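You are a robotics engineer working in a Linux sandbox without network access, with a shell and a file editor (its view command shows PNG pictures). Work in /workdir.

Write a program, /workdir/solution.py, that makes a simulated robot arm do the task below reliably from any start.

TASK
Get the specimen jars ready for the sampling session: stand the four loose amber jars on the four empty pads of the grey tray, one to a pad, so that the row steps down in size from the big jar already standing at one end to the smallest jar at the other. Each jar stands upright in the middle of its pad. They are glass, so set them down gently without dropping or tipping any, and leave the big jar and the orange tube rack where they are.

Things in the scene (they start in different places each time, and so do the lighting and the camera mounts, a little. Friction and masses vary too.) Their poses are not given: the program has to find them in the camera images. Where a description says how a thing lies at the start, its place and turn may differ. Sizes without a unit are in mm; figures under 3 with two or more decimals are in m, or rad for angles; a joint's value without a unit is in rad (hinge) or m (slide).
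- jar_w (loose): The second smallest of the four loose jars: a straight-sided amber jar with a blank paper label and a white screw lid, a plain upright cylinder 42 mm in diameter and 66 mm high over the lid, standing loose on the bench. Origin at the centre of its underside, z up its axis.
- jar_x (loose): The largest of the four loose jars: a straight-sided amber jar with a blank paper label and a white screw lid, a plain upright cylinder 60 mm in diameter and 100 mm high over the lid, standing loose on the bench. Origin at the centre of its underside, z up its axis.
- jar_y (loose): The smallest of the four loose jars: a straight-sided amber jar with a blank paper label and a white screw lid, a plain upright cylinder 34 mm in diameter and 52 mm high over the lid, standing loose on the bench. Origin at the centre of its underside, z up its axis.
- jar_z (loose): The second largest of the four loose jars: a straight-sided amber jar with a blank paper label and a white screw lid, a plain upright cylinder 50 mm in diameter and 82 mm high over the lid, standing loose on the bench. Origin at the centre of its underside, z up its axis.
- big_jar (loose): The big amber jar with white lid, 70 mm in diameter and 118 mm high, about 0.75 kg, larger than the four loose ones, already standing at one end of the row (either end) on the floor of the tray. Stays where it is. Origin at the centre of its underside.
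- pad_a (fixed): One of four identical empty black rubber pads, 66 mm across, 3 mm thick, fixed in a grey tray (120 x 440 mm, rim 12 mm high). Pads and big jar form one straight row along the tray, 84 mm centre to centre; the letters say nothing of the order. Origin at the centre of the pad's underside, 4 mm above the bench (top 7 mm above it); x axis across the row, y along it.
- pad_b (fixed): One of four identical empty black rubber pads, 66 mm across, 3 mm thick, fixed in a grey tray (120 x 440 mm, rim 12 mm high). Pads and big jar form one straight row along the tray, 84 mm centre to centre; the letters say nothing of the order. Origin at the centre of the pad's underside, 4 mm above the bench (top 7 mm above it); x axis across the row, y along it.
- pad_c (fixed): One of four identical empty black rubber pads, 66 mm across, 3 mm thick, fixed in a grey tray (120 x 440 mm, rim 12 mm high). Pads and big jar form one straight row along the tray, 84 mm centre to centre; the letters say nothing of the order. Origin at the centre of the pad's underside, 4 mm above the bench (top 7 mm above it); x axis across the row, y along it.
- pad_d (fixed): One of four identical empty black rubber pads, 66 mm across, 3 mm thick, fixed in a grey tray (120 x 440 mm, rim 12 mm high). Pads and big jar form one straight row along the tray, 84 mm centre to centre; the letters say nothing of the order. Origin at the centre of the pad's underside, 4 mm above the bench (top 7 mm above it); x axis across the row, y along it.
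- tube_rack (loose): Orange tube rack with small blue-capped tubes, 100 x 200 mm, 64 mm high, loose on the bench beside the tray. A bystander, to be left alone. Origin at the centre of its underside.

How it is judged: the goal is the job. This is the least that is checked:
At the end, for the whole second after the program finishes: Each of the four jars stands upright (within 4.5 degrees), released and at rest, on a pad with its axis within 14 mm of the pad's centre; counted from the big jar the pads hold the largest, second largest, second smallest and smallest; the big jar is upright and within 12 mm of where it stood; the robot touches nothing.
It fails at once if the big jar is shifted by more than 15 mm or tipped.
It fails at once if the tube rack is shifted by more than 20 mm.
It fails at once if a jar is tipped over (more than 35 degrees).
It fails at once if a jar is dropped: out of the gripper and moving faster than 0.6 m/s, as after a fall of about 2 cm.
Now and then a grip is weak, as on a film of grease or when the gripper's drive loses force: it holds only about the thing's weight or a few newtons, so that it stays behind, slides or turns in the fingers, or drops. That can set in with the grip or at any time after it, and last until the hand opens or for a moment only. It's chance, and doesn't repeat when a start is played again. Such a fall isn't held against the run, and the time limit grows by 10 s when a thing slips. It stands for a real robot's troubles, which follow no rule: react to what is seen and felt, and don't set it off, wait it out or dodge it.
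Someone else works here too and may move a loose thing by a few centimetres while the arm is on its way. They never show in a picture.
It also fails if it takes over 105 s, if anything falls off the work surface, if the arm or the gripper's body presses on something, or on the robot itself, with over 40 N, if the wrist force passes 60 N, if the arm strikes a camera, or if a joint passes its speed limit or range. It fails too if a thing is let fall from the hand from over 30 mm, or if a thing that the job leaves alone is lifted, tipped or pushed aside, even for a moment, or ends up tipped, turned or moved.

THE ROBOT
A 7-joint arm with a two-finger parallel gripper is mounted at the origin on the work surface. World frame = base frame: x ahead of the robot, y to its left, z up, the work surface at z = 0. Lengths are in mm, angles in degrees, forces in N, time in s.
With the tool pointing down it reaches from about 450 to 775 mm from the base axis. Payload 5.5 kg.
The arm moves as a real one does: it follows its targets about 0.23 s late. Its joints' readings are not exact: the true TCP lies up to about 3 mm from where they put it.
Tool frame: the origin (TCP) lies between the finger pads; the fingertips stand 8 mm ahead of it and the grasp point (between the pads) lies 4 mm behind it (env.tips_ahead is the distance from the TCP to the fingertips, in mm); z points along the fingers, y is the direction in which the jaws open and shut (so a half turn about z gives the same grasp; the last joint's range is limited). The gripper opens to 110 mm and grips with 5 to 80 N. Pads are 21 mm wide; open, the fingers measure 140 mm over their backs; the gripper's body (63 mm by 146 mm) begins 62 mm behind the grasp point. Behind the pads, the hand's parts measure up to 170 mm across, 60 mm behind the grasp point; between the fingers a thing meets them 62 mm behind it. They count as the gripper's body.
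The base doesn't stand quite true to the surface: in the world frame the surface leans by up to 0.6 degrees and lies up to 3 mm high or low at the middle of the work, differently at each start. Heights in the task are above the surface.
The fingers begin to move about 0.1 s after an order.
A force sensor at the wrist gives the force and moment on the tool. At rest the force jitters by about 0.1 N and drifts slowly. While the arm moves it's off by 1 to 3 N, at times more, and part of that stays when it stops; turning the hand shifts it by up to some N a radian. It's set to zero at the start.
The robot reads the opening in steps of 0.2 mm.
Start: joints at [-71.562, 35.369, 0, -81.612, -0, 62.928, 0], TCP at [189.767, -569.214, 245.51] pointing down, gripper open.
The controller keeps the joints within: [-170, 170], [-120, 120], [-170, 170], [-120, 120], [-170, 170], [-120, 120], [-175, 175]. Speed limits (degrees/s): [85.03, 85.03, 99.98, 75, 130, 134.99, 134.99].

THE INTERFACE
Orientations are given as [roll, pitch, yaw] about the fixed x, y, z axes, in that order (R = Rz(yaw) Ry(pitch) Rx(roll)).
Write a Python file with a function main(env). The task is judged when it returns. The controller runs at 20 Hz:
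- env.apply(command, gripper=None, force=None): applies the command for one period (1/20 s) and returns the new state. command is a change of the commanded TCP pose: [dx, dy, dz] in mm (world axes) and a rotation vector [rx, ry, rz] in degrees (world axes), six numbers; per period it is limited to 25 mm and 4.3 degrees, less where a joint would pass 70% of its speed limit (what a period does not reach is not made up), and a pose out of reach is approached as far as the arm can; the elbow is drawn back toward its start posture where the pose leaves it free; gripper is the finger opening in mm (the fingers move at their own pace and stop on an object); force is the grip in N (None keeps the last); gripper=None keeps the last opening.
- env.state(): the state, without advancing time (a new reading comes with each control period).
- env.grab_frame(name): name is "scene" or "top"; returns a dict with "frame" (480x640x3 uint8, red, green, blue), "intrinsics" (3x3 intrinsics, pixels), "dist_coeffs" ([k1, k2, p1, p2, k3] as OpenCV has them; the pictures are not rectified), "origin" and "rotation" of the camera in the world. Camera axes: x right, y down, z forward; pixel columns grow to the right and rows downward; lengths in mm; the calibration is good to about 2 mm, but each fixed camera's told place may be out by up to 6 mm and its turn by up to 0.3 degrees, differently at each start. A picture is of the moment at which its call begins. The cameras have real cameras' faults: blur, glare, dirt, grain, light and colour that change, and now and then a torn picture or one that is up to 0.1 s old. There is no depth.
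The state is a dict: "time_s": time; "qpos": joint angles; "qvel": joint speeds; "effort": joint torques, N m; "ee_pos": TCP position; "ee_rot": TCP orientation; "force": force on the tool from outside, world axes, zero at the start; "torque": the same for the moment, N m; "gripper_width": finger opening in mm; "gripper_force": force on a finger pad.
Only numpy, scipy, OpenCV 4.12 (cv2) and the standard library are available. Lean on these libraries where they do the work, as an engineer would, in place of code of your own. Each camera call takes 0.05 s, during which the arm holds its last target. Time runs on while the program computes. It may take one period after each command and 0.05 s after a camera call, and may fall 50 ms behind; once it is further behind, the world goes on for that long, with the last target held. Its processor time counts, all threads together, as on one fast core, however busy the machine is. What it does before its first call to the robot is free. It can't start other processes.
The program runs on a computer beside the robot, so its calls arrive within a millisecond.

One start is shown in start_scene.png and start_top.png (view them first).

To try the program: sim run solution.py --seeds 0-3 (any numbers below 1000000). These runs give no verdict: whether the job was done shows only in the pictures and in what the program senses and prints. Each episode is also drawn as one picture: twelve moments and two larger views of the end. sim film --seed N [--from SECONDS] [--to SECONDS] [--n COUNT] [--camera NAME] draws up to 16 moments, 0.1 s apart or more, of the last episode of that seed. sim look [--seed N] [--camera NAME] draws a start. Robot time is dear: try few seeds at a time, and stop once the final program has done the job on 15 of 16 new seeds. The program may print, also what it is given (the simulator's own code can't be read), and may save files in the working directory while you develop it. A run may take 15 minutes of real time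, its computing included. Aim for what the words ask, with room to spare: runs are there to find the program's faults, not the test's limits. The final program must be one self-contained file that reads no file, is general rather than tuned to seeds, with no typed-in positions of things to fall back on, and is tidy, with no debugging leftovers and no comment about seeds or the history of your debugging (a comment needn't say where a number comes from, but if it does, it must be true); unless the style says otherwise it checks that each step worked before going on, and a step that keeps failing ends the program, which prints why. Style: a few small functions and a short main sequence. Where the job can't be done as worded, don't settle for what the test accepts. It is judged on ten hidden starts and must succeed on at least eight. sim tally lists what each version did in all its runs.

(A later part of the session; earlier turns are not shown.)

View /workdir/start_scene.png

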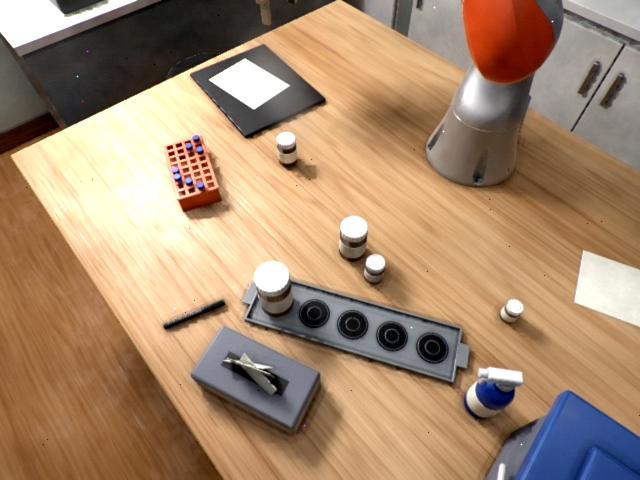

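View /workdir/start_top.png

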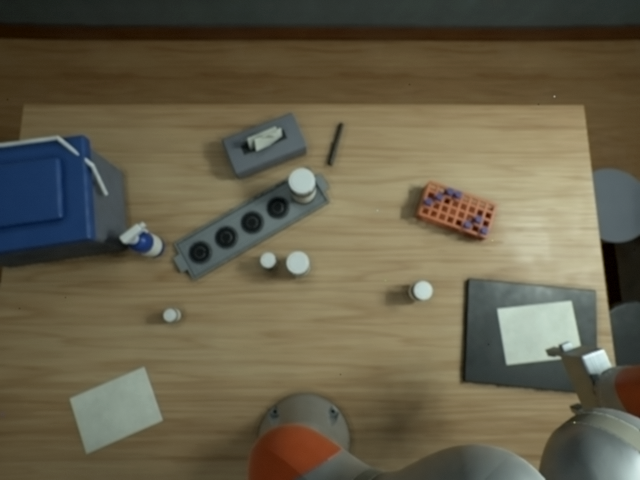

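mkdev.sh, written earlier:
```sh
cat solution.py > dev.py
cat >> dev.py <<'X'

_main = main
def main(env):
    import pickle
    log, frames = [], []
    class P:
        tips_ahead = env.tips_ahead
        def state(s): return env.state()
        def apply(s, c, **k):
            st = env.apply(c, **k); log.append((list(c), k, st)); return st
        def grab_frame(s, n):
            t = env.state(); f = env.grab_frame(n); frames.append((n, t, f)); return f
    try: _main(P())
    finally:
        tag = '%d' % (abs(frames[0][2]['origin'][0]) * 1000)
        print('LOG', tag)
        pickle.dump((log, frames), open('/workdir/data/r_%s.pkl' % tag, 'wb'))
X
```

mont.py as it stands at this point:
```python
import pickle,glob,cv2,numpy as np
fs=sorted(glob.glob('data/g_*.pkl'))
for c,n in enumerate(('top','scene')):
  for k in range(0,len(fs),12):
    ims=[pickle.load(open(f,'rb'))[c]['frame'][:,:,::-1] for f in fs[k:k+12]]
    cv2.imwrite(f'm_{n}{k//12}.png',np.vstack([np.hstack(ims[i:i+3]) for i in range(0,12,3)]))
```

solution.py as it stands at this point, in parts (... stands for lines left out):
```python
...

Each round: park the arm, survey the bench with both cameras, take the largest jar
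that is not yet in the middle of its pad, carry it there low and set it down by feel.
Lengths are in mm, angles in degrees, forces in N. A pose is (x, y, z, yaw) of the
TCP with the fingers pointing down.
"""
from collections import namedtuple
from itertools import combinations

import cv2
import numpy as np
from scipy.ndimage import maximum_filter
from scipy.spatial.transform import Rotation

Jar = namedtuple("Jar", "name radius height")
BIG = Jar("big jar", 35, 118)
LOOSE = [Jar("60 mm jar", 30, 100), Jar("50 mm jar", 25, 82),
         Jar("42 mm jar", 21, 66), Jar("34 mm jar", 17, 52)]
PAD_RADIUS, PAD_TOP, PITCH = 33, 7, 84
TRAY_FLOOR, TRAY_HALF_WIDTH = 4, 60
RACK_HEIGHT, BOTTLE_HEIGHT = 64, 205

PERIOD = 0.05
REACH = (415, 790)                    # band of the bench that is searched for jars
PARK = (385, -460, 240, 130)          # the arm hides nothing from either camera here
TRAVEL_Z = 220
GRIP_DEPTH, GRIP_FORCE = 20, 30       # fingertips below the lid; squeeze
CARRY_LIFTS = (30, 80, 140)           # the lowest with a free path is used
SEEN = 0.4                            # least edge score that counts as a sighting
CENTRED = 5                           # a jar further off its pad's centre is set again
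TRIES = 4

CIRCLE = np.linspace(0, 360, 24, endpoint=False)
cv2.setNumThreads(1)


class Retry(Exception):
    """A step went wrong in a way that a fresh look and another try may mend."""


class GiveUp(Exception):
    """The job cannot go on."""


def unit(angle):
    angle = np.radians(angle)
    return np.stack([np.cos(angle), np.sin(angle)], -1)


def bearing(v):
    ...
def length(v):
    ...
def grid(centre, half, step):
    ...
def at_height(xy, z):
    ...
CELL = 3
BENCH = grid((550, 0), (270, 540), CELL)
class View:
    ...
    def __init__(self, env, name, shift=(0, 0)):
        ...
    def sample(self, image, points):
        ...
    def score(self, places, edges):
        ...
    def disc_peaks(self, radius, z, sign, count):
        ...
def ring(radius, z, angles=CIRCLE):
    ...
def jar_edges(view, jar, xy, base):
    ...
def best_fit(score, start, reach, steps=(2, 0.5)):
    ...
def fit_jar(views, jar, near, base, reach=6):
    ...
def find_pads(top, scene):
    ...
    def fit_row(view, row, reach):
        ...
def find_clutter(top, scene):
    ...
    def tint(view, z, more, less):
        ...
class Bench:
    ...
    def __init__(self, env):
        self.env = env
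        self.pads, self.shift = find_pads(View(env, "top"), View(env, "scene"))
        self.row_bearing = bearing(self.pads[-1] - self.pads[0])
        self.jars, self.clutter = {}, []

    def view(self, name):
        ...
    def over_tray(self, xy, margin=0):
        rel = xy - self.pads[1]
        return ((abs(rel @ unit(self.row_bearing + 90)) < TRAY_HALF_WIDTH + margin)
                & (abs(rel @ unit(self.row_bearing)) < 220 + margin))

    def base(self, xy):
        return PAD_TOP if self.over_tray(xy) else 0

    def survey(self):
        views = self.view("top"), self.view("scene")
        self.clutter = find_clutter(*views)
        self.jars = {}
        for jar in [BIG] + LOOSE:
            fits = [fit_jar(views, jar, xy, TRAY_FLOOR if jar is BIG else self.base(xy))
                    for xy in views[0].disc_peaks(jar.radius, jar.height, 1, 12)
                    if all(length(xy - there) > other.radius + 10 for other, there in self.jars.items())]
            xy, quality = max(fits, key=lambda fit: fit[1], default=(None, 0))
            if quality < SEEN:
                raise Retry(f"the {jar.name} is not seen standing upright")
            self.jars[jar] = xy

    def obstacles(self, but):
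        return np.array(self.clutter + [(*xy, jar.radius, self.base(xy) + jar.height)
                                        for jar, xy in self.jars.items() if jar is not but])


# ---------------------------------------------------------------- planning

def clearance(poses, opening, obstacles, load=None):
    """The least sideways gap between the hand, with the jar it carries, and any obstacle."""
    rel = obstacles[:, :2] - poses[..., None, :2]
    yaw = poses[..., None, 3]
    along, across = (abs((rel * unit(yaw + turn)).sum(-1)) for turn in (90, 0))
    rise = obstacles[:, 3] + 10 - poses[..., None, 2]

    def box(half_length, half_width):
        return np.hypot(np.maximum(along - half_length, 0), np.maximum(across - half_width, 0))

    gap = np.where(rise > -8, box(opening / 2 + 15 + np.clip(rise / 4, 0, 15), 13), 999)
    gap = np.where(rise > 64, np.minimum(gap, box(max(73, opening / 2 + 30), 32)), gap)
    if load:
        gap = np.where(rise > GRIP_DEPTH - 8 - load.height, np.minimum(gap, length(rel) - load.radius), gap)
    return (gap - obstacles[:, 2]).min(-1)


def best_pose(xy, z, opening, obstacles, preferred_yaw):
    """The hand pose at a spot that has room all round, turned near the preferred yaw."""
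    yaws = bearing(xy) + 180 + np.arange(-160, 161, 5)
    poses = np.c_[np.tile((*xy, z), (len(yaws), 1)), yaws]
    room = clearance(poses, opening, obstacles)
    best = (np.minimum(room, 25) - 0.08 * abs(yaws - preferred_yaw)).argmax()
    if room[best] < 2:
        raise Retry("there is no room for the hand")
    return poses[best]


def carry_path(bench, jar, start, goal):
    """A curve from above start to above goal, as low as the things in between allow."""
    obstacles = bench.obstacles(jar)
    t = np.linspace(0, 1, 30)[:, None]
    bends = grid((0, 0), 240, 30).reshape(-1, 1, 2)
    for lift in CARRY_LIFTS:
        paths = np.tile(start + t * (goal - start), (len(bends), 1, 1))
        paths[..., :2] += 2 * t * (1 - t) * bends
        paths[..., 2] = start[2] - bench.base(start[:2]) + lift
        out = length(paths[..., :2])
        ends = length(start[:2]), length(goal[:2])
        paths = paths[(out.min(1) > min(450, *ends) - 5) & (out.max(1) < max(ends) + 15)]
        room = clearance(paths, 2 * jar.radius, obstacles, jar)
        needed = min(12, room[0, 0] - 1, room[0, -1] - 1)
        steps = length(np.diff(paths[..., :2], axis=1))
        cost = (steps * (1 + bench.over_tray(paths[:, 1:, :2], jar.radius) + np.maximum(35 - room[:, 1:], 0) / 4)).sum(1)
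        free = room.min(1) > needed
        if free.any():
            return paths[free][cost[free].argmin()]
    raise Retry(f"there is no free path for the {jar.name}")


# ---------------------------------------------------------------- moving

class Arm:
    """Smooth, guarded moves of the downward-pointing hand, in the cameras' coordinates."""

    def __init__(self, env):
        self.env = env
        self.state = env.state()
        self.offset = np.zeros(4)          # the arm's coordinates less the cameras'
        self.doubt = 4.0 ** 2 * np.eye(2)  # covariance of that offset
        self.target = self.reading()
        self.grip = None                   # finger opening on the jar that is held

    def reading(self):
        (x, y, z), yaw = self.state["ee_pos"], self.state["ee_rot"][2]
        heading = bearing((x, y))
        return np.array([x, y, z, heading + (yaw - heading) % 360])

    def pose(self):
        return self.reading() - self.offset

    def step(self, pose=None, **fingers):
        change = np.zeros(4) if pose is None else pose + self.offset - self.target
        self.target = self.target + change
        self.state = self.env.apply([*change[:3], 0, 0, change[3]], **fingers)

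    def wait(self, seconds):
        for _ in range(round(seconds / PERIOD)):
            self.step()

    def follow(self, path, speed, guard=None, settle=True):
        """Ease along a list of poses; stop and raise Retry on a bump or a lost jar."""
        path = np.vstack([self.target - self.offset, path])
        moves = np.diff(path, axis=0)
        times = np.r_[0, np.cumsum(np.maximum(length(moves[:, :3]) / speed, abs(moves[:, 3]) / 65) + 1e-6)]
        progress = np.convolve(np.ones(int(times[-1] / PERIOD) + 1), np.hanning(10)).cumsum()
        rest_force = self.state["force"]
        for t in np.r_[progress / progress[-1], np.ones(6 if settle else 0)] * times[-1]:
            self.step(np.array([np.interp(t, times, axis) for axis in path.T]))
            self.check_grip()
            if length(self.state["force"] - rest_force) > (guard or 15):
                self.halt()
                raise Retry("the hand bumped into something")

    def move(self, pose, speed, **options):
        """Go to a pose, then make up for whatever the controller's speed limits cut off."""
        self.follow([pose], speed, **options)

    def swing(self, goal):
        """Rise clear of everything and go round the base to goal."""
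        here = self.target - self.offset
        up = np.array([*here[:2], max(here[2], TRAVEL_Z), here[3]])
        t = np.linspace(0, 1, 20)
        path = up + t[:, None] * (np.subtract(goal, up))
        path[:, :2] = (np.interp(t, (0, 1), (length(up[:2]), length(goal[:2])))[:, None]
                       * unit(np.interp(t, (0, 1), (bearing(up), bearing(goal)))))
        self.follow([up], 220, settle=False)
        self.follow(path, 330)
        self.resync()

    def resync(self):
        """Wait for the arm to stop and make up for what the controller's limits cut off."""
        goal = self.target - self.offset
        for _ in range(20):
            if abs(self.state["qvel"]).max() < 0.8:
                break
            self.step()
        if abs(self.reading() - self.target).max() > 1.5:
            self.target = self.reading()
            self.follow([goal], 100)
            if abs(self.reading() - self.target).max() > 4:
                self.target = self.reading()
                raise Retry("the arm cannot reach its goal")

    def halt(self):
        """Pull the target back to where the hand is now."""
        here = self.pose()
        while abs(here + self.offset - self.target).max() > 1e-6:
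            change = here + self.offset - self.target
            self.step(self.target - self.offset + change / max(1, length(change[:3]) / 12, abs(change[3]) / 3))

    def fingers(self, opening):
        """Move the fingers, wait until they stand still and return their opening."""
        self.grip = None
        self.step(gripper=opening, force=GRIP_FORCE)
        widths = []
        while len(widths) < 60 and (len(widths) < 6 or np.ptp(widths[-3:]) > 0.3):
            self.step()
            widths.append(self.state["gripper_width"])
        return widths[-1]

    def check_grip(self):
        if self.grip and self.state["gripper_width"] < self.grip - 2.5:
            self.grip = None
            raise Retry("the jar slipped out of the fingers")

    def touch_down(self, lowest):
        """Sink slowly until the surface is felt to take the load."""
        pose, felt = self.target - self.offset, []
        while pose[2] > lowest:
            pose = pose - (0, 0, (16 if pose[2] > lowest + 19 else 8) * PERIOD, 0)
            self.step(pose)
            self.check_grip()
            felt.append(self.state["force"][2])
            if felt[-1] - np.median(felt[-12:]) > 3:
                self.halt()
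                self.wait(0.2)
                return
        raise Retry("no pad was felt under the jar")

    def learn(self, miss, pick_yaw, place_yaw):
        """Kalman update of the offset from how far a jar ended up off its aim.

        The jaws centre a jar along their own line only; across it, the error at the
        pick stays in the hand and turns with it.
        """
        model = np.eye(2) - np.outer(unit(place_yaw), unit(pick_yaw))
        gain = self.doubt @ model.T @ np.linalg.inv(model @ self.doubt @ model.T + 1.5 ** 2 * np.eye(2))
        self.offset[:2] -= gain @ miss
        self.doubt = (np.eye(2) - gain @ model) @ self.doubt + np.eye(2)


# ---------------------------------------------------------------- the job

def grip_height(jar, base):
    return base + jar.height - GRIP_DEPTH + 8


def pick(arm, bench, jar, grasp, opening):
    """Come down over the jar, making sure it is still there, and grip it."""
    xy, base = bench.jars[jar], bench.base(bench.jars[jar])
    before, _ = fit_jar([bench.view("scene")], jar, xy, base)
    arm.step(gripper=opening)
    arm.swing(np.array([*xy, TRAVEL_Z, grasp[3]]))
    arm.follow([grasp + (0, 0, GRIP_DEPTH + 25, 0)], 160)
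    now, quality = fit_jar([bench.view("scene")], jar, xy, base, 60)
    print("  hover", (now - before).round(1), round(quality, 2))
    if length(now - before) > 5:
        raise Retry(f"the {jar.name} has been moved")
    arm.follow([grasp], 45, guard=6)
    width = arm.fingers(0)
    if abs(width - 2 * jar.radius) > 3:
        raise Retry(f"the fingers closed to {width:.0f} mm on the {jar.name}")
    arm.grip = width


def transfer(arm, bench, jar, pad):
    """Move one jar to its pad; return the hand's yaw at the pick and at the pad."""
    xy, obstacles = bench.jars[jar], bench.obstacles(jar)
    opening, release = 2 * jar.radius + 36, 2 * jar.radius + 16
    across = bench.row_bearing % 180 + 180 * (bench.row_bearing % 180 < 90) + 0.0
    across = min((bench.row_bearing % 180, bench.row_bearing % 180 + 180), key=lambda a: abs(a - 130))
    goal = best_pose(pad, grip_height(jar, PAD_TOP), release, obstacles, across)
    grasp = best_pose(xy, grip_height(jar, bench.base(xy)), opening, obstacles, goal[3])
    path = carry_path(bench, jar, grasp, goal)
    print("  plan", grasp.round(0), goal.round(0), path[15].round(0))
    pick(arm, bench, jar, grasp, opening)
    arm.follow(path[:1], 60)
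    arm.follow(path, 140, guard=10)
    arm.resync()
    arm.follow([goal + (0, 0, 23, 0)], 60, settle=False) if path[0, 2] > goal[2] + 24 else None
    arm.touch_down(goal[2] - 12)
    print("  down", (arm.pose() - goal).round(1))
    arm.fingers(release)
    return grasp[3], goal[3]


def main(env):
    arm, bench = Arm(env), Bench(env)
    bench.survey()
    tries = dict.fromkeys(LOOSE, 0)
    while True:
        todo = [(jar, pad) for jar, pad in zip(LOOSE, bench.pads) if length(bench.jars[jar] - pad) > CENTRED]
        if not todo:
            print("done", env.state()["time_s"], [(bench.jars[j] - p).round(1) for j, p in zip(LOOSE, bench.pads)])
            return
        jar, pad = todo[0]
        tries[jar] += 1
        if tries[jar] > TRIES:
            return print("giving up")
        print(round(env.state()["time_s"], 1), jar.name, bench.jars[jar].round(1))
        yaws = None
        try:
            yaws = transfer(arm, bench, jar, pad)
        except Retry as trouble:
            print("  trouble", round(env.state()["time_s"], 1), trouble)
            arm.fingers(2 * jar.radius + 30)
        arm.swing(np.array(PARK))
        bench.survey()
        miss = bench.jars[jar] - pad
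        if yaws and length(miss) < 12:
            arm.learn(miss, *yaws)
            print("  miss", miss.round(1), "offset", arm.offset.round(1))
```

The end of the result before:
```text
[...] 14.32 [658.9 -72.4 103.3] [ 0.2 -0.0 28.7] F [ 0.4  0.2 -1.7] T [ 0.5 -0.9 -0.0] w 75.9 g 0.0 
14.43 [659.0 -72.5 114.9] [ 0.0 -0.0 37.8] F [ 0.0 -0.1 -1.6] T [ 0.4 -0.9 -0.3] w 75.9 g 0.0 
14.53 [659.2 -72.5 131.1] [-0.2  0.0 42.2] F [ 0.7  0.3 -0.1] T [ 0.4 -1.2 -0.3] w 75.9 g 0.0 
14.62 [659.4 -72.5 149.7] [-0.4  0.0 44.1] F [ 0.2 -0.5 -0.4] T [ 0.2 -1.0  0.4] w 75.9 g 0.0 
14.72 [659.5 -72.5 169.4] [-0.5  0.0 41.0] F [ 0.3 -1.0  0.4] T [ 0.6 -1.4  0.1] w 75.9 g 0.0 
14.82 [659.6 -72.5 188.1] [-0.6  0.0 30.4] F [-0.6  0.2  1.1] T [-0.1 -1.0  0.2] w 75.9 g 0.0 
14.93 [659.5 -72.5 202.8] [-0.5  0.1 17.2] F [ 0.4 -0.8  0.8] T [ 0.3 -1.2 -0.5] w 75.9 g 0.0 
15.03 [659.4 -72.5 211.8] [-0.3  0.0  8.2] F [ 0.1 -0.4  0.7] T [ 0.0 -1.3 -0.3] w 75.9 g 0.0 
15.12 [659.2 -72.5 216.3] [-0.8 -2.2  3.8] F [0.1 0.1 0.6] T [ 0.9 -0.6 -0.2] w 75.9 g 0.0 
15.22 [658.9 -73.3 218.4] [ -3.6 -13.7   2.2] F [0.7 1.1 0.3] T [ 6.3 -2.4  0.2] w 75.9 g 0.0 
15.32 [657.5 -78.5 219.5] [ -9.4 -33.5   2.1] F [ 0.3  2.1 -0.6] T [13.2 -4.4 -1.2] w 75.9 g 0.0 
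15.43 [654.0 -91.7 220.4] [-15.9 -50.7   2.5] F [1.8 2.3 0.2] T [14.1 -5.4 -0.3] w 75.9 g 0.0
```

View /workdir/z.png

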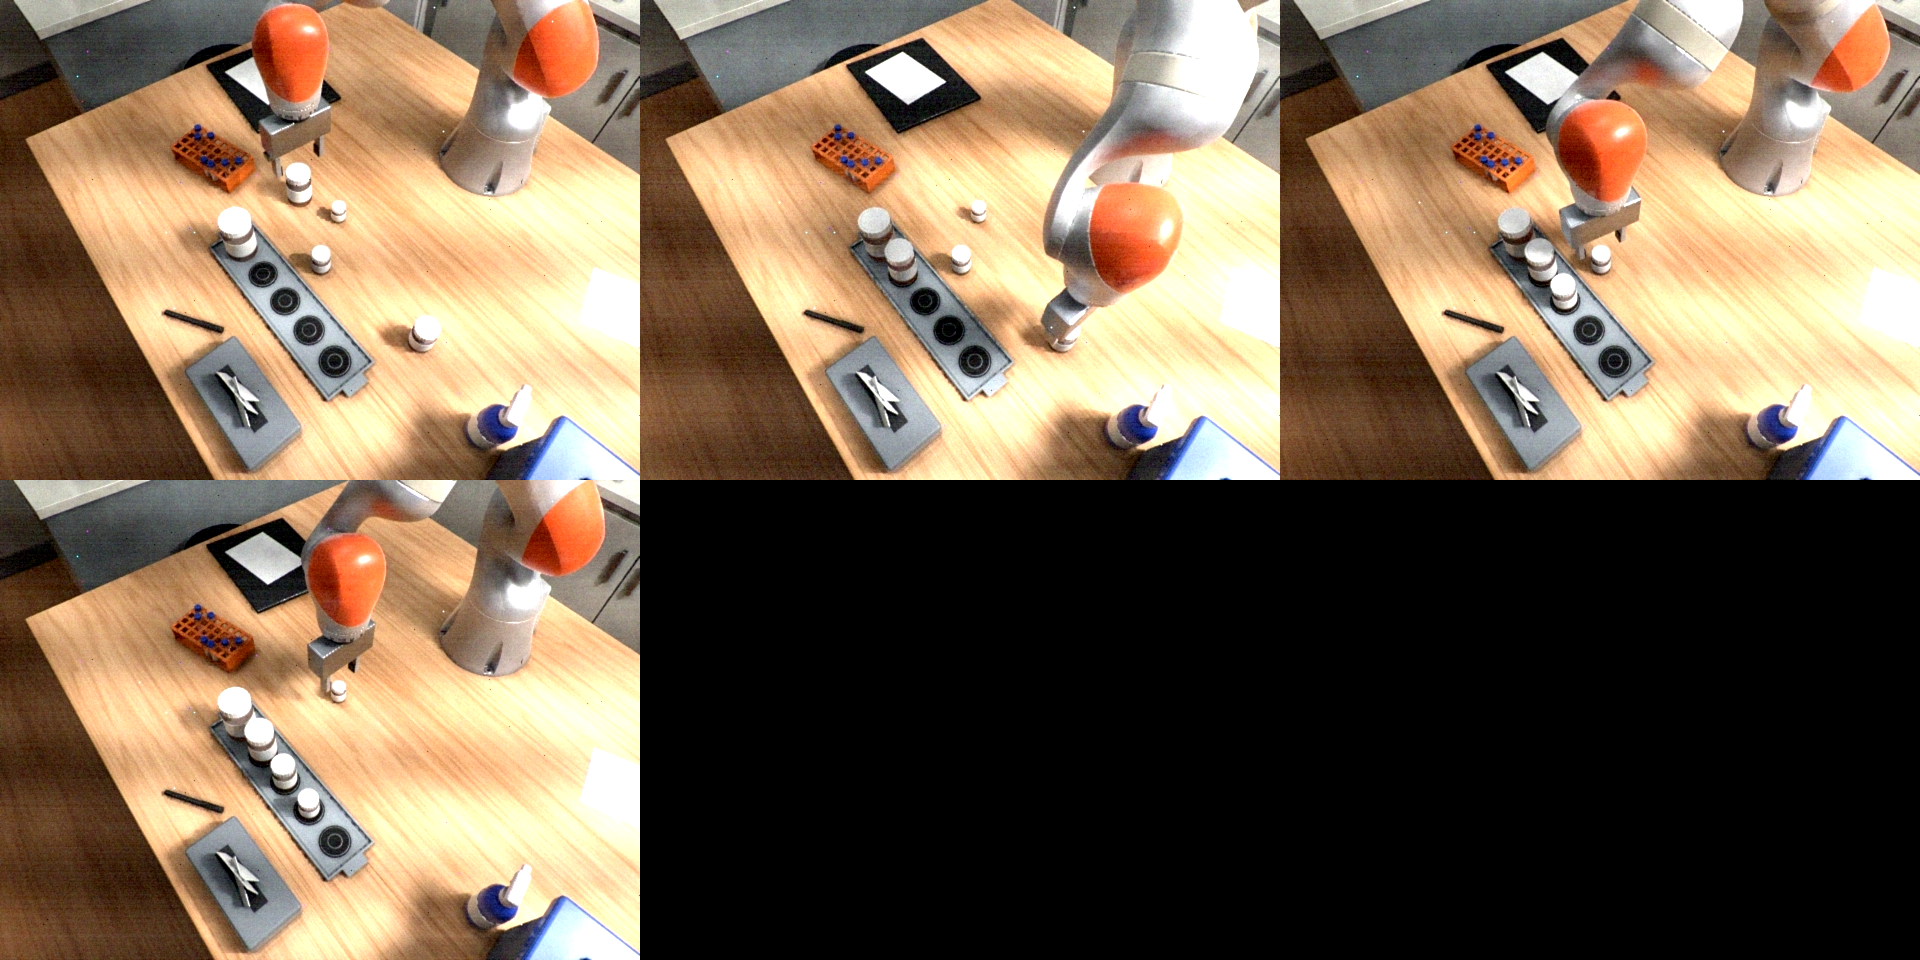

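```bash
cd /workdir; python3 - <<'E'
import pickle,numpy as np
log,fr=pickle.load(open('data/r_338034.pkl','rb'))
print(sorted({round(s['gripper_width'],1) for c,k,s in log if s['gripper_force']>25}))
s=open('solution.py').read()
s=s[:s.index("    def survey(self):")]
s=s.replace('''CARRY_LIFTS = (30, 80, 140) ''','''CARRY_LIFTS = (28, 80, 140) ''').replace("GRIP_DEPTH, GRIP_FORCE = 20, 30 ","GRIP_DEPTH, GRIP_FORCE = 19, 30 ")
s=s.replace('''CENTRED = 5                           # a jar further off its pad's centre is set again
TRIES = 4
''','''CENTRED, ON_PAD = 5, 10               # distances from a pad's centre
LAST_TOUCH_UP = 85                    # s; later there is no time to centre a jar again
TRIES = 5
''')
s=s.replace('''class Retry(Exception):
    """A step went wrong in a way that a fresh look and another try may mend."""


class GiveUp(Exception):
    """The job cannot go on."""
''','''class Trouble(Exception):
    """A step went wrong; a fresh look and another try may mend it."""
''').replace("Retry","Trouble")
s=s.replace("self.jars, self.clutter = {}, []","self.jars, self.from_side, self.clutter, self.eye = {}, {}, [], None")
s+='''    def survey(self):
        """Find every jar and the clutter with both cameras; the arm must be out of the way."""
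        top, scene = views = self.view("top"), self.view("scene")
        self.clutter, self.eye = find_clutter(top, scene), scene.origin[:2]
        self.jars = {}
        for jar in [BIG] + LOOSE:
            fits = [fit_jar(views, jar, xy, self.base(xy)) for xy in top.disc_peaks(jar.radius, jar.height, 1, 12)
                    if all(length(xy - there) > other.radius + 10 for other, there in self.jars.items())]
            xy, quality = max(fits, key=lambda fit: fit[1])
            places, scores = zip(*(fit_jar([view], jar, xy, self.base(xy)) for view in views))
            if max(quality, scores[0] - 0.15) < SEEN:
                raise Trouble(f"the {jar.name} is not seen standing upright")
            self.jars[jar] = np.average(places, 0, (1, np.clip(scores[1] / SEEN - 1, 0, 0.5) * 2))
            self.from_side[jar] = places[1]

    def check_unmoved(self):
        """Make sure from the side, past the arm, that no jar has turned up somewhere else."""
        scene = self.view("scene")
        for jar, was in self.from_side.items():
            edges = jar_edges(scene, jar, was, self.base(was))
            others = np.array([xy for other, xy in self.from_side.items() if other is not jar])
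            now, quality = best_fit(lambda p: scene.score(p, edges) * (length(p[:, None] - others).min(1) > 40),
                                    was, 66, (3, 1))
            print("   ", jar.name, (now - was).round(), round(quality, 2), end="")
            if length(now - was) > 6 and quality > SEEN:
                raise Trouble(f"the {jar.name} has been moved")
        print()

    def obstacles(self, but):
        return np.array(self.clutter + [(*xy, jar.radius, self.base(xy) + jar.height)
                                        for jar, xy in self.jars.items() if jar is not but])

    def aim(self, jar):
        """The centre of the jar's pad, or a little beside it if the big jar crowds it."""
        pad = self.pads[LOOSE.index(jar)]
        away = pad - self.jars[BIG]
        return pad + away / length(away) * np.clip(BIG.radius + jar.radius + 9 - length(away), 0, 3)

    def miss(self, jar):
        return self.jars[jar] - self.pads[LOOSE.index(jar)]


# ---------------------------------------------------------------- planning

def clearance(poses, opening, obstacles, load=None):
    """The least sideways gap between the hand, with the jar it carries, and any obstacle."""
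    rel = obstacles[:, :2] - poses[..., None, :2]
    along, across = (abs((rel * unit(poses[..., None, 3] + turn)).sum(-1)) for turn in (90, 0))
    rise = obstacles[:, 3] + 10 - poses[..., None, 2]      # tops above the TCP, with a margin

    def box(half_length, half_width):
        return np.hypot(np.maximum(along - half_length, 0), np.maximum(across - half_width, 0))

    gap = np.where(rise > -TIPS, box(opening / 2 + 15 + np.clip(rise / 4, 0, 15), 13), 999)
    gap = np.where(rise > 64, np.minimum(gap, box(max(73, opening / 2 + 30), 32)), gap)
    if load:
        gap = np.where(rise > -grip_height(load), np.minimum(gap, length(rel) - load.radius), gap)
    return (gap - obstacles[:, 2]).min(-1)


def grip_height(jar):
    return jar.height - GRIP_DEPTH + TIPS


def hand_pose(bench, jar, xy, opening, liking):
    """The pose for holding the jar at xy, turned for room all round and by liking(yaws)."""
    yaws = bearing(xy) + 180 + np.arange(-160, 161, 5)
    poses = np.c_[np.tile((*xy, bench.base(xy) + grip_height(jar)), (len(yaws), 1)), yaws]
    room = clearance(poses, opening, bench.obstacles(jar))
    best = (2 * np.minimum(room, 10) + np.minimum(room, 25) + liking(yaws)).argmax()
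    if room[best] < 2:
        raise Trouble(f"there is no room for the hand at the {jar.name}")
    return poses[best]


def carry_path(bench, jar, start, goal):
    """A curve from above start to above goal, as low as the things in between allow."""
    t = np.linspace(0, 1, 30)[:, None]
    bends = grid((0, 0), 270, 30).reshape(-1, 1, 2)
    paths = np.tile(start + t * (goal - start), (len(bends), 1, 1))
    paths[..., :2] += 2 * t * (1 - t) * bends
    out, ends = length(paths[..., :2]), (length(start[:2]), length(goal[:2]))
    paths = paths[(out.min(1) > min(435, *ends) - 5) & (out.max(1) < max(ends) + 15)]
    steps = length(np.diff(paths[..., :2], axis=1))
    for lift in CARRY_LIFTS:
        paths[..., 2] = grip_height(jar) + lift
        room = clearance(paths, 2 * jar.radius, bench.obstacles(jar), jar)
        risk = bench.over_tray(paths[..., :2], jar.radius) + np.maximum(35 - room, 0) / 4
        free = room.min(1) > max(0, min(12, room[0, 0] - 2, room[0, -1] - 2))
        if free.any():
            return paths[free][(steps * (1 + risk[:, 1:])).sum(1)[free].argmin()]
    raise Trouble(f"there is no free path for the {jar.name}")


def plan(bench, jar):
    """The grasp pose, the carrying path and the pose on the pad."""
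    xy, across = bench.jars[jar], bench.row_bearing % 180
    goal = hand_pose(bench, jar, bench.aim(jar), 2 * jar.radius + RELEASE, lambda yaws: -0.2 * abs(yaws - across))
    if clearance(goal, 2 * jar.radius, bench.obstacles(jar), jar) < 1:
        raise Trouble(f"the pad of the {jar.name} is not free")
    sight = unit(bearing(bench.eye - xy))       # jaws along this line would hide the jar
    grasp = hand_pose(bench, jar, xy, 2 * jar.radius + APPROACH,
                      lambda yaws: 15 * np.minimum(abs(unit(yaws) @ sight), 0.75) - 0.08 * abs(yaws - goal[3]))
    return grasp, carry_path(bench, jar, grasp, goal), goal


# ---------------------------------------------------------------- moving

class Arm:
    """Smooth, guarded moves of the downward-pointing hand, in the cameras' coordinates."""

    def __init__(self, env):
        self.env = env
        self.state = env.state()
        self.offset = np.zeros(4)          # the arm's coordinates less the cameras'
        self.doubt = 4.0 ** 2 * np.eye(2)  # covariance of that offset
        self.target = self.pose()
        self.grip = None                   # the finger opening, while a jar is held

    def pose(self):
        position, yaw = self.state["ee_pos"], self.state["ee_rot"][2]
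        return np.r_[position, bearing(position) + (yaw - bearing(position)) % 360] - self.offset

    def step(self, pose=None, **fingers):
        change = np.zeros(4) if pose is None else pose - self.target
        self.target = self.target + change
        self.state = self.env.apply([*change[:3], 0, 0, change[3]], **fingers)
        if self.grip and self.state["gripper_width"] < self.grip - 6:
            self.grip = None
            raise Trouble("the jar slipped out of the fingers")

    def follow(self, path, speed, guard=15):
        """Ease the target along a list of poses, and stop if the hand bumps into anything."""
        path = np.vstack([self.target, path])
        moves, swing = np.diff(path, axis=0), np.diff(bearing(path.T))
        spans = [length(moves[:, :3]) / speed, moves[:, 2] / 250, swing / 52, moves[:, 3] / 75, (moves[:, 3] - swing) / 80]
        times = np.r_[0, np.cumsum(np.abs(spans).max(0) + 1e-6)]
        ease = np.hanning(9) / np.hanning(9).sum()
        ticks = np.arange(-6, times[-1] / PERIOD + 8) * PERIOD
        calm = self.state["force"]
        for pose in np.transpose([np.convolve(np.interp(ticks, times, axis), ease, "valid") for axis in path.T]):
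            self.step(pose)
            if length(self.state["force"] - calm) > guard:
                self.halt()
                raise Trouble("the hand bumped into something")

    def arrive(self):
        """Wait for the arm to catch up, making up for anything the controller cut off."""
        goal = self.target
        for _ in range(3):
            for _ in range(14):
                if abs(self.pose() - goal).max() < 0.8:
                    return
                self.step()
            self.target = self.pose()
            self.follow([goal], 60)
        if abs(self.pose() - goal).max() > 4:
            self.target = self.pose()
            raise Trouble("the arm cannot reach its goal")

    def travel(self, goal):
        """Rise clear of everything, go round the base and come straight down to goal."""
        path = np.linspace(self.target, goal, 20)
        path[:, :2] = (np.linspace(length(self.target[:2]), length(goal[:2]), 20)[:, None]
                       * unit(np.linspace(bearing(self.target), bearing(goal), 20)))
        path[:, 2] = np.maximum(path[:, 2], TRAVEL_Z)
        self.follow(np.vstack([path, goal]), 420)
        self.arrive()

    def halt(self):
        """Pull the target back to where the hand is now."""
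        here = self.pose()
        for pose in np.linspace(self.target, here, 2 + int(length(here - self.target) / 10))[1:]:
            self.step(pose)

    def feel_down(self, lowest, speed):
        """Sink slowly to a height; stop early, and return True, on touching anything."""
        felt = [self.state["force"][2]]
        while self.target[2] > lowest:
            self.step(self.target - (0, 0, speed * PERIOD, 0))
            felt.append(self.state["force"][2])
            if felt[-1] - np.median(felt[-12:]) > 2.5:
                self.halt()
                return True
        return False

    def fingers(self, opening, speed):
        """Move the fingers at a given speed, wait until they stand and return their opening."""
        self.grip = None
        width = self.state["gripper_width"]
        for order in np.linspace(width, opening, 2 + int(abs(opening - width) / speed / PERIOD))[1:]:
            self.step(gripper=order, force=GRIP_FORCE)
        widths = []
        while len(widths) < 30 and (len(widths) < 4 or np.ptp(widths[-3:]) > 0.5):
            self.step()
            widths.append(self.state["gripper_width"])
        return widths[-1]

    def learn(self, miss, pick_yaw, place_yaw):
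        """Kalman update of the offset from how far a jar ended up off its aim.

        The jaws centre a jar along their own line only; across it, the error at the
        pick stays in the hand and turns with it.
        """
        model = np.eye(2) - np.outer(unit(place_yaw), unit(pick_yaw))
        gain = self.doubt @ model.T @ np.linalg.inv(model @ self.doubt @ model.T + 1.5 ** 2 * np.eye(2))
        change = np.r_[-gain @ miss, 0, 0]
        self.offset, self.target = self.offset + change, self.target - change
        self.doubt = (np.eye(2) - gain @ model) @ self.doubt + np.eye(2)


# ---------------------------------------------------------------- the job

def pick(arm, bench, jar, grasp):
    """Come down over the jar, making sure that it is still there, and grip it."""
    diameter = 2 * jar.radius
    arm.step(gripper=diameter + APPROACH)
    arm.travel(grasp + (0, 0, GRIP_DEPTH + 12, 0))
    bench.check_unmoved()
    if arm.feel_down(grasp[2] + GRIP_DEPTH - 9, 16):
        raise Trouble(f"a finger came down on something at the {jar.name}")
    arm.follow([grasp], 50, guard=6)
    arm.arrive()
    arm.fingers(diameter - 8, 70)
    arm.step(gripper=0)
    arm.step()
    width = arm.fingers(0, 1000)
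    if abs(width - diameter) > 4.5:
        raise Trouble(f"the fingers closed to {width:.0f} mm on the {jar.name}")
    arm.grip = width


def set_down(arm, height):
    """Lower the jar until the surface, expected with the TCP at height, takes its weight."""
    if arm.target[2] > height + 30:
        arm.follow([np.r_[arm.target[:2], height + 22, arm.target[3]]], 80, guard=6)
    if not (arm.feel_down(height + 3, 16) or arm.feel_down(height - 12, 6)):
        raise Trouble("nothing was felt under the jar")


def carry(arm, grasp, path):
    """Lift the jar and take it along the path; if that is blocked, put it back."""
    try:
        arm.follow(path[:1], 60)
        arm.follow(path, 150, guard=8)
        arm.arrive()
    except Trouble:
        if arm.grip:
            arm.follow(path[length(path - arm.pose()).argmin()::-1], 100, guard=30)
            arm.arrive()
            set_down(arm, grasp[2])
        raise


def move_jar(arm, bench, jar):
    """Take one jar to its pad, park, look at the result and learn from it."""
    grasp, path, goal = plan(bench, jar)
    print("  plan", grasp.round(0), goal.round(0), path[15].round(0))
    try:
        pick(arm, bench, jar, grasp)
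        print("  gripped", round(arm.state["time_s"], 1), arm.grip)
        carry(arm, grasp, path)
        set_down(arm, goal[2])
        print("  down", round(arm.state["time_s"], 1), (arm.pose() - goal).round(1))
    except Trouble as trouble:
        print(f"{jar.name}: {trouble}", round(arm.state["time_s"], 1))
        goal = None
    arm.fingers(max(arm.state["gripper_width"], 2 * jar.radius + RELEASE), 100)
    arm.travel(np.array(PARK))
    insist(bench.survey)
    if goal is not None and length(bench.jars[jar] - goal[:2]) < 14:
        arm.learn(bench.jars[jar] - goal[:2], grasp[3], goal[3])
    print("  miss", bench.miss(jar).round(1), "offset", arm.offset.round(1))


def next_jar(bench, time):
    """The largest jar that is off its pad, else one that could be better centred, else None."""
    for limit in (ON_PAD, CENTRED) if time < LAST_TOUCH_UP else (ON_PAD,):
        for jar in LOOSE:
            if length(bench.miss(jar)) > limit:
                return jar
    return None


def insist(look):
    """Repeat a look that fails, as a bad picture can make it, before letting it end the job."""
    for _ in range(TRIES - 1):
        try:
            return look()
        except Trouble as trouble:
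            print(f"Looking again: {trouble}")
    return look()


def main(env):
    arm = Arm(env)
    tries = dict.fromkeys(LOOSE, 0)
    try:
        bench = insist(lambda: Bench(env))
        insist(bench.survey)
        while jar := next_jar(bench, env.state()["time_s"]):
            tries[jar] += 1
            if tries[jar] > TRIES:
                raise Trouble(f"the {jar.name} is not on its pad after {TRIES} tries")
            move_jar(arm, bench, jar)
    except Trouble as trouble:
        print(f"Stopped: {trouble}")
        return
    print("Done; distances from the pad centres:", ", ".join(f"{length(bench.miss(jar)):.1f} mm" for jar in LOOSE))
'''
s=s.replace("CARRY_LIFTS = (","TIPS = 8                              # fingertips ahead of the TCP\nAPPROACH, RELEASE = 40, 16            # finger opening beyond a jar's diameter\nCARRY_LIFTS = (",1)
open('solution.py','w').write(s)
E
cat > offplan.py <<'E'
import pickle,glob,sys,time,cv2,numpy as np
import solution as S
fs=sorted(glob.glob('data/g_*.pkl'))
class E:
    def __init__(s,fr): s.f={'top':fr[0::2],'scene':fr[1::2]}; s.i=0
    def grab_frame(s,n): s.i+=1; return s.f[n][s.i%5]
for k,f in enumerate(fs):
    b=S.Bench(E(pickle.load(open(f,'rb')))); b.survey(); o=''
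    for j in S.LOOSE:
        t=time.process_time(); g,p,go=S.plan(b,j); t=time.process_time()-t
        o+=' | y%3d>%3d lift%3d room %3d %3d %3d'%(g[3],go[3],p[0,2]-S.grip_height(j),min(99,S.clearance(g,2*j.radius+40,b.obstacles(j))),S.clearance(p,2*j.radius,b.obstacles(j),j).min(),S.clearance(go,2*j.radius+16,b.obstacles(j)))
        b.jars[j]=go[:2]
    print(k,'%.2f'%t,o)
E
OMP_NUM_THREADS=1 python3 offplan.py
```

```text
[32.9, 41.0, 49.1, 57.8, 58.0]
0 0.04  | y 58> 77 lift 28 room  73  16  33 | y 79> 79 lift 28 room  45  28  40 | y 75> 76 lift 28 room  99  34  45 | y 76> 78 lift 28 room  77  45  49
1 0.04  | y 86> 88 lift 28 room  88  18  35 | y 57> 91 lift 28 room  95  29  40 | y 73> 88 lift 28 room  27  37  45 | y 87> 90 lift 28 room  99  41  49
2 0.05  | y 79> 81 lift 28 room  99  16  33 | y 57> 79 lift 80 room  99  28  40 | y 81> 82 lift 28 room  67  36  45 | y 80> 80 lift 28 room  35  36  49
3 0.05  | y 88> 89 lift 28 room  41  17  34 | y 60> 92 lift 28 room  34  29  40 | y 60> 89 lift 28 room  99  38  45 | y 60> 92 lift 28 room  26  19  49
4 0.04  | y 91> 95 lift 28 room  99  18  35 | y 60> 92 lift 80 room  94  28  40 | y 88> 94 lift 28 room  99  38  45 | y 70> 91 lift 28 room  35  35  49
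5 0.04  | y 76> 94 lift 28 room  99  16  33 | y 87> 92 lift 28 room  62  29  40 | y 90> 89 lift 28 room  99  37  45 | y 58> 92 lift 28 room  99  46  49
6 0.04  | y 83> 83 lift 28 room  68  17  34 | y 86> 85 lift 28 room  99  29  40 | y 75> 82 lift 28 room  63  37  45 | y 65> 84 lift 28 room  99  46  49
7 0.05  | y 89> 89 lift 28 room  45  18  35 | y 73> 87 lift 28 room  86  28  40 | y 84> 89 lift 28 room  87  36  45 | y 89> 91 lift 28 room  46  36  49
8 0.04  | y 59> 85 lift 28 room  30  18  35 | y 80> 87 lift 28 room  83  29  40 | y 87> 84 lift 28 room  67  37  45 | y 86> 87 lift 28 room  99  43  49
9 0.04  | y142> 91 lift 28 room  99   9  25 | y 84> 89 lift 28 room  46  24  39 | y 85> 87 lift 28 room  57  36  45 | y 92> 90 lift 28 room  99  46  49
10 0.04  | y 77> 94 lift 28 room  99  17  34 | y145> 91 lift 28 room  99  28  40 | y 88> 94 lift 28 room  96  37  45 | y 93> 92 lift 28 room  30  30  49
11 0.05  | y 70> 77 lift 28 room  99  16  33 | y 77> 80 lift 28 room  40  28  40 | y 78> 77 lift 28 room  69  36  45 | y107> 78 lift 28 room  23  35  49
12 0.03  | y 77> 79 lift 28 room  99  17  34 | y 54> 77 lift 28 room  24  29  40 | y140> 81 lift 28 room  54  36  45 | y 66> 78 lift 28 room  99  44  49
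13 0.04  | y 61> 84 lift 28 room  99  18  35 | y 88> 87 lift 28 room  78  28  40 | y 86> 85 lift 28 room  47  37  45 | y 87> 87 lift 28 room  99  43  49
14 0.03  | y 97> 99 lift 80 room  99  16  33 | y145>102 lift 28 room  99  28  40 | y 62>100 lift 28 room  28  13  45 | y 73> 98 lift 28 room  43  36  49
15 0.03  | y 73> 76 lift 28 room  40  18  35 | y 79> 79 lift 28 room  99  29  40 | y 75> 76 lift 28 room  99  38  45 | y 62> 78 lift 28 room  99  38  49
16 0.04  | y 65> 67 lift 28 room  99  17  34 | y 69> 71 lift 28 room  31  28  40 | y 92> 68 lift 28 room  23  15  45 | y 69> 70 lift 28 room  57  36  49
17 0.05  | y 79> 79 lift 28 room  98  16  33 | y 68> 81 lift 28 room  99  29  40 | y 77> 78 lift 28 room  33  34  45 | y 82> 80 lift 28 room  79  45  49
18 0.06  | y 75> 78 lift 28 room  99  10  26 | y 80> 81 lift 28 room  99  28  40 | y 61> 77 lift 28 room  98  37  45 | y 80> 78 lift 28 room  88  31  49
19 0.05  | y 96> 94 lift 28 room  97   6  24 | y 57> 96 lift 28 room  28  26  37 | y 87> 93 lift 28 room  38  37  45 | y 95> 95 lift 28 room  50  40  49
20 0.04  | y 92> 91 lift 28 room  99  20  37 | y 75> 89 lift 28 room  51  29  40 | y 58> 91 lift 28 room  96  37  45 | y 88> 88 lift 28 room  99  43  49
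21 0.04  | y 74> 74 lift 28 room  99  19  36 | y 77> 77 lift 28 room  99  29  40 | y 74> 75 lift 28 room  99  38  45 | y 67> 77 lift 28 room  60  34  49
22 0.05  | y 72>103 lift 28 room  68  15  35 | y 86>101 lift 28 room  40  29  40 | y 93>104 lift 28 room  68  37  45 | y 96>103 lift 28 room  58  37  49
23 0.04  | y 74> 89 lift 28 room  55  18  35 | y 72> 86 lift 28 room  99  29  40 | y 88> 89 lift 28 room  50  38  45 | y 88> 86 lift 28 room  99  38  49
```

```bash
cd /workdir; python3 - <<'E'
s=open('solution.py').read()
def rep(a,b):
    global s
    assert s.count(a)==1,a
    s=s.replace(a,b)
rep('''    if room[best] < 2:
        raise Trouble(f"there is no room for the hand at the {jar.name}")
    return poses[best]
''','''    return poses[best] if room[best] > 2 else None
''')
a=s.index("def carry_path"); b=s.index("# ---------------------------------------------------------------- moving")
s=s[:a]+'''def carry_path(bench, jar, start, goal, lift):
    """The best free curve from above start to above goal at the given lift, or None."""
    t = np.linspace(0, 1, 30)[:, None]
    bends = grid((0, 0), 270, 30).reshape(-1, 1, 2)
    paths = np.tile(start + t * (goal - start), (len(bends), 1, 1))
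    paths[..., :2] += 2 * t * (1 - t) * bends
    paths[..., 2] = grip_height(jar) + lift
    out, ends = length(paths[..., :2]), (length(start[:2]), length(goal[:2]))
    paths = paths[(out.min(1) > min(430, *ends) - 5) & (out.max(1) < max(ends) + 15)]
    room = clearance(paths, 2 * jar.radius, bench.obstacles(jar), jar)
    risk = bench.over_tray(paths[..., :2], jar.radius) + np.maximum(35 - room, 0) / 4
    cost = (length(np.diff(paths[..., :2], axis=1)) * (1 + risk[:, 1:])).sum(1)
    free = room.min(1) > max(0, min(12, room[0, 0] - 2, room[0, -1] - 2))
    return paths[free][cost[free].argmin()] if free.any() else None


def plan(bench, jars):
    """A move for the first of the jars that can be carried lowest."""
    for lift, jar in product(CARRY_LIFTS, jars):
        xy, across = bench.jars[jar], bench.row_bearing % 180
        goal = hand_pose(bench, jar, bench.aim(jar), 2 * jar.radius + RELEASE, lambda yaws: -0.2 * abs(yaws - across))
        if goal is None or clearance(goal, 2 * jar.radius, bench.obstacles(jar), jar) < 1:
            continue
        sight = unit(bearing(bench.eye - xy))       # jaws along this line would hide the jar
        grasp = hand_pose(bench, jar, xy, 2 * jar.radius + APPROACH,
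                          lambda yaws: 15 * np.minimum(abs(unit(yaws) @ sight), 0.75) - 0.08 * abs(yaws - goal[3]))
        path = None if grasp is None else carry_path(bench, jar, grasp, goal, lift)
        if path is not None:
            return Move(jar, grasp, path, goal)
    raise Trouble("there is no room to move the " + " or the ".join(jar.name for jar in jars))


'''+s[b:]
rep("import combinations","import combinations, product")
rep('BIG = Jar(','Move = namedtuple("Move", "jar grasp path goal")\nBIG = Jar(')
rep('''    arm.fingers(diameter - 8, 70)
    arm.step(gripper=0)
    arm.step()
    width = arm.fingers(0, 1000)
''','''    width = arm.fingers(diameter - 14, 70)
''')
rep('''def move_jar(arm, bench, jar):
    """Take one jar to its pad, park, look at the result and learn from it."""
    grasp, path, goal = plan(bench, jar)
    print("  plan",''','''def move_jar(arm, bench, jar, grasp, path, goal):
    """Take one jar to its pad, park, look at the result and learn from it."""
    print(jar.name, round(arm.state["time_s"], 1),''')
a=s.index("def next_jar"); b=s.index("def insist")
s=s[:a]+'''def jars_to_move(bench, time):
    """The jars that are off their pads or, failing those, that could be better centred."""
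    off = [jar for jar in LOOSE if length(bench.miss(jar)) > ON_PAD]
    return off or [jar for jar in LOOSE if length(bench.miss(jar)) > CENTRED and time < LAST_TOUCH_UP]


'''+s[b:]
rep('''        while jar := next_jar(bench, env.state()["time_s"]):
            tries[jar] += 1
            if tries[jar] > TRIES:
                raise Trouble(f"the {jar.name} is not on its pad after {TRIES} tries")
            move_jar(arm, bench, jar)
''','''        while jars := jars_to_move(bench, env.state()["time_s"]):
            move = plan(bench, jars)
            tries[move.jar] += 1
            if tries[move.jar] > TRIES:
                raise Trouble(f"the {move.jar.name} is not centred on its pad after {TRIES} tries")
            move_jar(arm, bench, *move)
''')
open('solution.py','w').write(s)
E
sh mkdev.sh; time sim run dev.py --seeds 1-4
```

```text
seed 1: ran (60.45 s, 0.5 s of it while the program computed)
  peaks (forces smoothed over 0.04 s; joint_speed as a share of its limit): {'wrist_N': 21.84, 'joint_speed': 0.58}
  printed:
    60 mm jar 0.0 [395. 317.  89.  59.] [618.  26.  96.  77.] [540.  62. 117.  68.]
        big jar [0. 0.] 0.79    60 mm jar [0. 1.] 0.41    50 mm jar [0. 0.] 0.8    42 mm jar [-1.  0.] 0.8    34 mm jar [0. 0.] 0.79
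      gripped 7.7 57.568
      down 13.9 [-0.  -0.1 -1.8 -0. ]
      miss [-3.5  2.9] offset [ 3.6 -1.1  0.   0. ]
    50 mm jar 17.1 [478.  -7.  71.  79.] [600. -56.  78.  80.] [556. -47.  99.  79.]
        big jar [0. 0.] 0.84    60 mm jar [0. 0.] 0.67    50 mm jar [-1. -2.] 0.61    42 mm jar [-1.  0.] 0.86    34 mm jar [0. 1.] 0.65
      gripped 23.2 47.264
      down 27.7 [ 0.  -0.1 -1.1 -0. ]
      miss [0.4 0.4] offset [ 3.4 -1.2  0.   0. ]
    42 mm jar 30.7 [ 346. -345.   55.   75.] [ 582. -138.   62.   77.] [ 483. -238.   83.   76.]
        big jar [0. 0.] 0.85    60 mm jar [0. 0.] 0.63    50 mm jar [0. 0.] 0.81    42 mm jar [-3.  2.] 0.54    34 mm jar [0. 0.] 0.88
      gripped 36.5 40.32
      down 42.2 [ 0.1 -0.  -2.4 -0. ]
      miss [-1.2 -2.9] offset [ 3.6 -1.2  0.   0. ]
    34 mm jar 45.3 [ 432. -186.   41.   77.] [ 563. -220.   48.   79.] [ 500. -204.   69.   78.]
        big jar [0. 0.] 0.84    60 mm jar [0. 0.] 0.63    50 mm jar [0. 0.] 0.79    42 mm jar [0. 0.] 0.81    34 mm jar [0. 0.] 0.75
      gripped 51.3 32.70399999999999
      down 55.8 [ 0.  -0.1 -1.3 -0. ]
      miss [-0.   0.3] offset [ 3.6 -1.2  0.   0. ]
    Done; distances from the pad centres: 4.5 mm, 0.6 mm, 2.9 mm, 0.3 mm
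    LOG 330160
seed 2: ran (78.17 s, 0.77 s of it while the program computed)
  peaks (forces smoothed over 0.04 s; joint_speed as a share of its limit): {'wrist_N': 13.65, 'joint_speed': 0.59}; upsets: ['jar_x was moved 19 mm at 2.5 s']
  printed:
    60 mm jar 0.0 [ 458. -127.   89.   79.] [688. -45.  96.  81.] [ 577. -174.  117.   80.]
        big jar [0. 0.] 0.88    60 mm jar [ 17. -10.] 0.8660 mm jar: the 60 mm jar has been moved 3.2
      miss [-213.7  -91.2] offset [0. 0. 0. 0.]
    60 mm jar 5.9 [ 474. -136.   89.   79.] [688. -45.  96.  81.] [ 570. -179.  117.   80.]
        big jar [0. 0.] 0.88    60 mm jar [0. 0.] 0.92    50 mm jar [0. 0.] 0.89    42 mm jar [0. 0.] 0.79    34 mm jar [0. 0.] 0.83
      gripped 11.7 57.791999999999994
    60 mm jar: the jar slipped out of the fingers 12.4
      miss [-215.5  -91. ] offset [0. 0. 0. 0.]
    60 mm jar 15.3 [ 472. -136.   89.   79.] [688. -45.  96.  81.] [ 584. -179.  117.   80.]
        big jar [0. 0.] 0.88    60 mm jar [0. 0.] 0.92    50 mm jar [0. 0.] 0.89    42 mm jar [0. 0.] 0.79    34 mm jar [0. 0.] 0.83
      gripped 21.2 57.568
      down 26.4 [-0.1 -0.1  0.8 -0. ]
      miss [-0.2 -2.2] offset [-0.2  0.   0.   0. ]
    42 mm jar 29.4 [532. 106.  55.  81.] [ 663. -211.   62.   82.] [ 480. -118.   83.   82.]
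        big jar [0. 0.] 0.86    60 mm jar [0. 0.] 0.7    50 mm jar [0. 0.] 0.88    42 mm jar [0. 0.] 0.67    34 mm jar [0. 1.] 0.88
      gripped 35.9 40.544
      down 42.6 [-0.  -0.  -2.1 -0. ]
      miss [0.3 3.9] offset [-0.  0.  0.  0.]
    50 mm jar 45.5 [370. 237.  71.  58.] [ 676. -128.   78.   79.] [618. -87.  99.  69.]
        big jar [0. 0.] 0.86    60 mm jar [0. 0.] 0.7    50 mm jar [0. 1.] 0.88    42 mm jar [0. 0.] 0.93    34 mm jar [0. 0.] 0.81
      gripped 52.4 47.936
      down 59.3 [-0.  -0.1 -2.1 -0. ]
      miss [-0.1  2.8] offset [ 0.4 -1.7  0.   0. ]
    34 mm jar 62.3 [552. -93.  41.  80.] [ 651. -294.   48.   81.] [ 573. -242.   69.   81.]
        big jar [0. 0.] 0.89    60 mm jar [0. 0.] 0.72    50 mm jar [0. 0.] 0.76    42 mm jar [0. 0.] 0.74    34 mm jar [0. 0.] 0.83
      gripped 68.4 32.480000000000004
      down 73.6 [-0.  -0.1 -1.3 -0. ]
      miss [1.  2.5] offset [ 0.2 -1.6  0.   0. ]
    Done; distances from the pad centres: 2.3 mm, 2.8 mm, 3.9 mm, 2.7 mm
    LOG 329660
seed 3: ran (65.35 s, 0.55 s of it while the program computed)
  peaks (forces smoothed over 0.04 s; joint_speed as a share of its limit): {'wrist_N': 28.18, 'joint_speed': 0.59}; upsets: ['jar_x was moved 25 mm at 2.5 s']
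  printed:
    60 mm jar 0.0 [437.  86.  89.  76.] [ 609. -115.   96.   94.] [571. -63. 117.  86.]
        big jar [0. 0.] 0.88    60 mm jar [-12.  21.] 0.8760 mm jar: the 60 mm jar has been moved 3.8
      miss [-184.1  222.9] offset [0. 0. 0. 0.]
    60 mm jar 6.8 [424. 108.  89.  74.] [ 609. -115.   96.   94.] [550. -53. 117.  85.]
        big jar [0. 0.] 0.88    60 mm jar [0. 1.] 0.82    50 mm jar [0. 0.] 0.89    42 mm jar [0. 0.] 0.88    34 mm jar [0. 0.] 0.78
      gripped 13.1 57.568
      down 18.2 [-0.1  0.   1.1  0. ]
      miss [-1.4  1.7] offset [ 1.5 -0.4  0.   0. ]
    50 mm jar 20.9 [ 446. -100.   71.   87.] [606. -31.  78.  92.] [543. -35.  99.  90.]
        big jar [0. 0.] 0.79    60 mm jar [0. 0.] 0.81    50 mm jar [0. 0.] 0.91    42 mm jar [-68.  -8.] 0.36    34 mm jar [0. 0.] 0.79
      gripped 26.9 47.488
      down 31.2 [-0.  -0.1  1.6 -0. ]
      miss [ 0.5 -1. ] offset [ 1.2 -0.4  0.   0. ]
    42 mm jar 34.2 [ 401. -224.   55.   91.] [603.  52.  62.  90.] [491.  -6.  83.  90.]
        big jar [0. 0.] 0.81    60 mm jar [0. 0.] 0.73    50 mm jar [0. 0.] 0.85    42 mm jar [0. 0.] 0.89    34 mm jar [0. 0.] 0.79
      gripped 40.0 39.424
      down 45.4 [ 0.1 -0.1  2.5 -0. ]
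      miss [ 0.7 -3.7] offset [ 0.8 -0.3  0.   0. ]
    34 mm jar 48.7 [413. 224.  41.  59.] [601. 136.  48.  93.] [495. 179.  69.  76.]
        big jar [0. 0.] 0.8    60 mm jar [0. 0.] 0.72    50 mm jar [0. 0.] 0.85    42 mm jar [0. 0.] 0.83    34 mm jar [0. 0.] 0.78
      gripped 55.6 31.808000000000003
      down 60.1 [-0.   0.1  1.5  0. ]
      miss [-0.9  0.1] offset [ 1.2 -0.1  0.   0. ]
    Done; distances from the pad centres: 2.4 mm, 1.2 mm, 3.8 mm, 0.9 mm
    LOG 332969
seed 4: ran (27.88 s, 0.58 s of it while the program computed)
  peaks (forces smoothed over 0.04 s; joint_speed as a share of its limit): {'wrist_N': 3.42, 'joint_speed': 0.58}
  printed:
    60 mm jar 0.0 [ 463. -114.   89.   91.] [587. 108.  96.  95.] [512.  16. 117.  93.]
        big jar [0. 0.] 0.81    60 mm jar [ 0. -1.] 0.73    50 mm jar [0. 0.] 0.87    42 mm jar [ 6. -1.] 0.4860 mm jar: the 42 mm jar has been moved 3.2
      miss [-123.3 -222.9] offset [0. 0. 0. 0.]
    60 mm jar 5.8 [ 463. -114.   89.   91.] [587. 108.  96.  95.] [512.  16. 117.  93.]
        big jar [0. 0.] 0.8    60 mm jar [ 1. -1.] 0.72    50 mm jar [0. 0.] 0.87    42 mm jar [7. 0.] 0.4860 mm jar: the 42 mm jar has been moved 8.3
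      miss [-123.3 -222.9] offset [0. 0. 0. 0.]
    60 mm jar 10.9 [ 463. -114.   89.   91.] [587. 108.  96.  95.] [512.  16. 117.  93.]
        big jar [0. 0.] 0.8    60 mm jar [ 1. -1.] 0.7    50 mm jar [0. 0.] 0.87    42 mm jar [7. 0.] 0.4860 mm jar: the 42 mm jar has been moved 13.4
      miss [-123.3 -223.2] offset [0. 0. 0. 0.]
    60 mm jar 15.9 [ 463. -115.   89.   91.] [587. 108.  96.  95.] [512.  16. 117.  93.]
        big jar [0. 0.] 0.81    60 mm jar [0. 0.] 0.7    50 mm jar [0. 0.] 0.87    42 mm jar [7. 0.] 0.4760 mm jar: the 42 mm jar has been moved 18.5
      miss [-123.3 -223.2] offset [0. 0. 0. 0.]
    60 mm jar 21.0 [ 463. -115.   89.   91.] [587. 108.  96.  95.] [512.  16. 117.  93.]
        big jar [0. 0.] 0.8    60 mm jar [0. 0.] 0.71    50 mm jar [0. 0.] 0.88    42 mm jar [7. 0.] 0.4860 mm jar: the 42 mm jar has been moved 23.6
      miss [-123.3 -222.9] offset [0. 0. 0. 0.]
    Stopped: the 60 mm jar is not centred on its pad after 5 tries
    LOG 328389
seed 1 drawn, picture: /workdir/pics/film_30_1.png
seed 2 drawn, picture: /workdir/pics/film_30_2.png
seed 3 drawn, picture: /workdir/pics/film_30_3.png
seed 4 drawn, picture: /workdir/pics/film_30_4.png
4 run

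real	1m1.804s
user	0m0.024s
sys	0m0.007s
```

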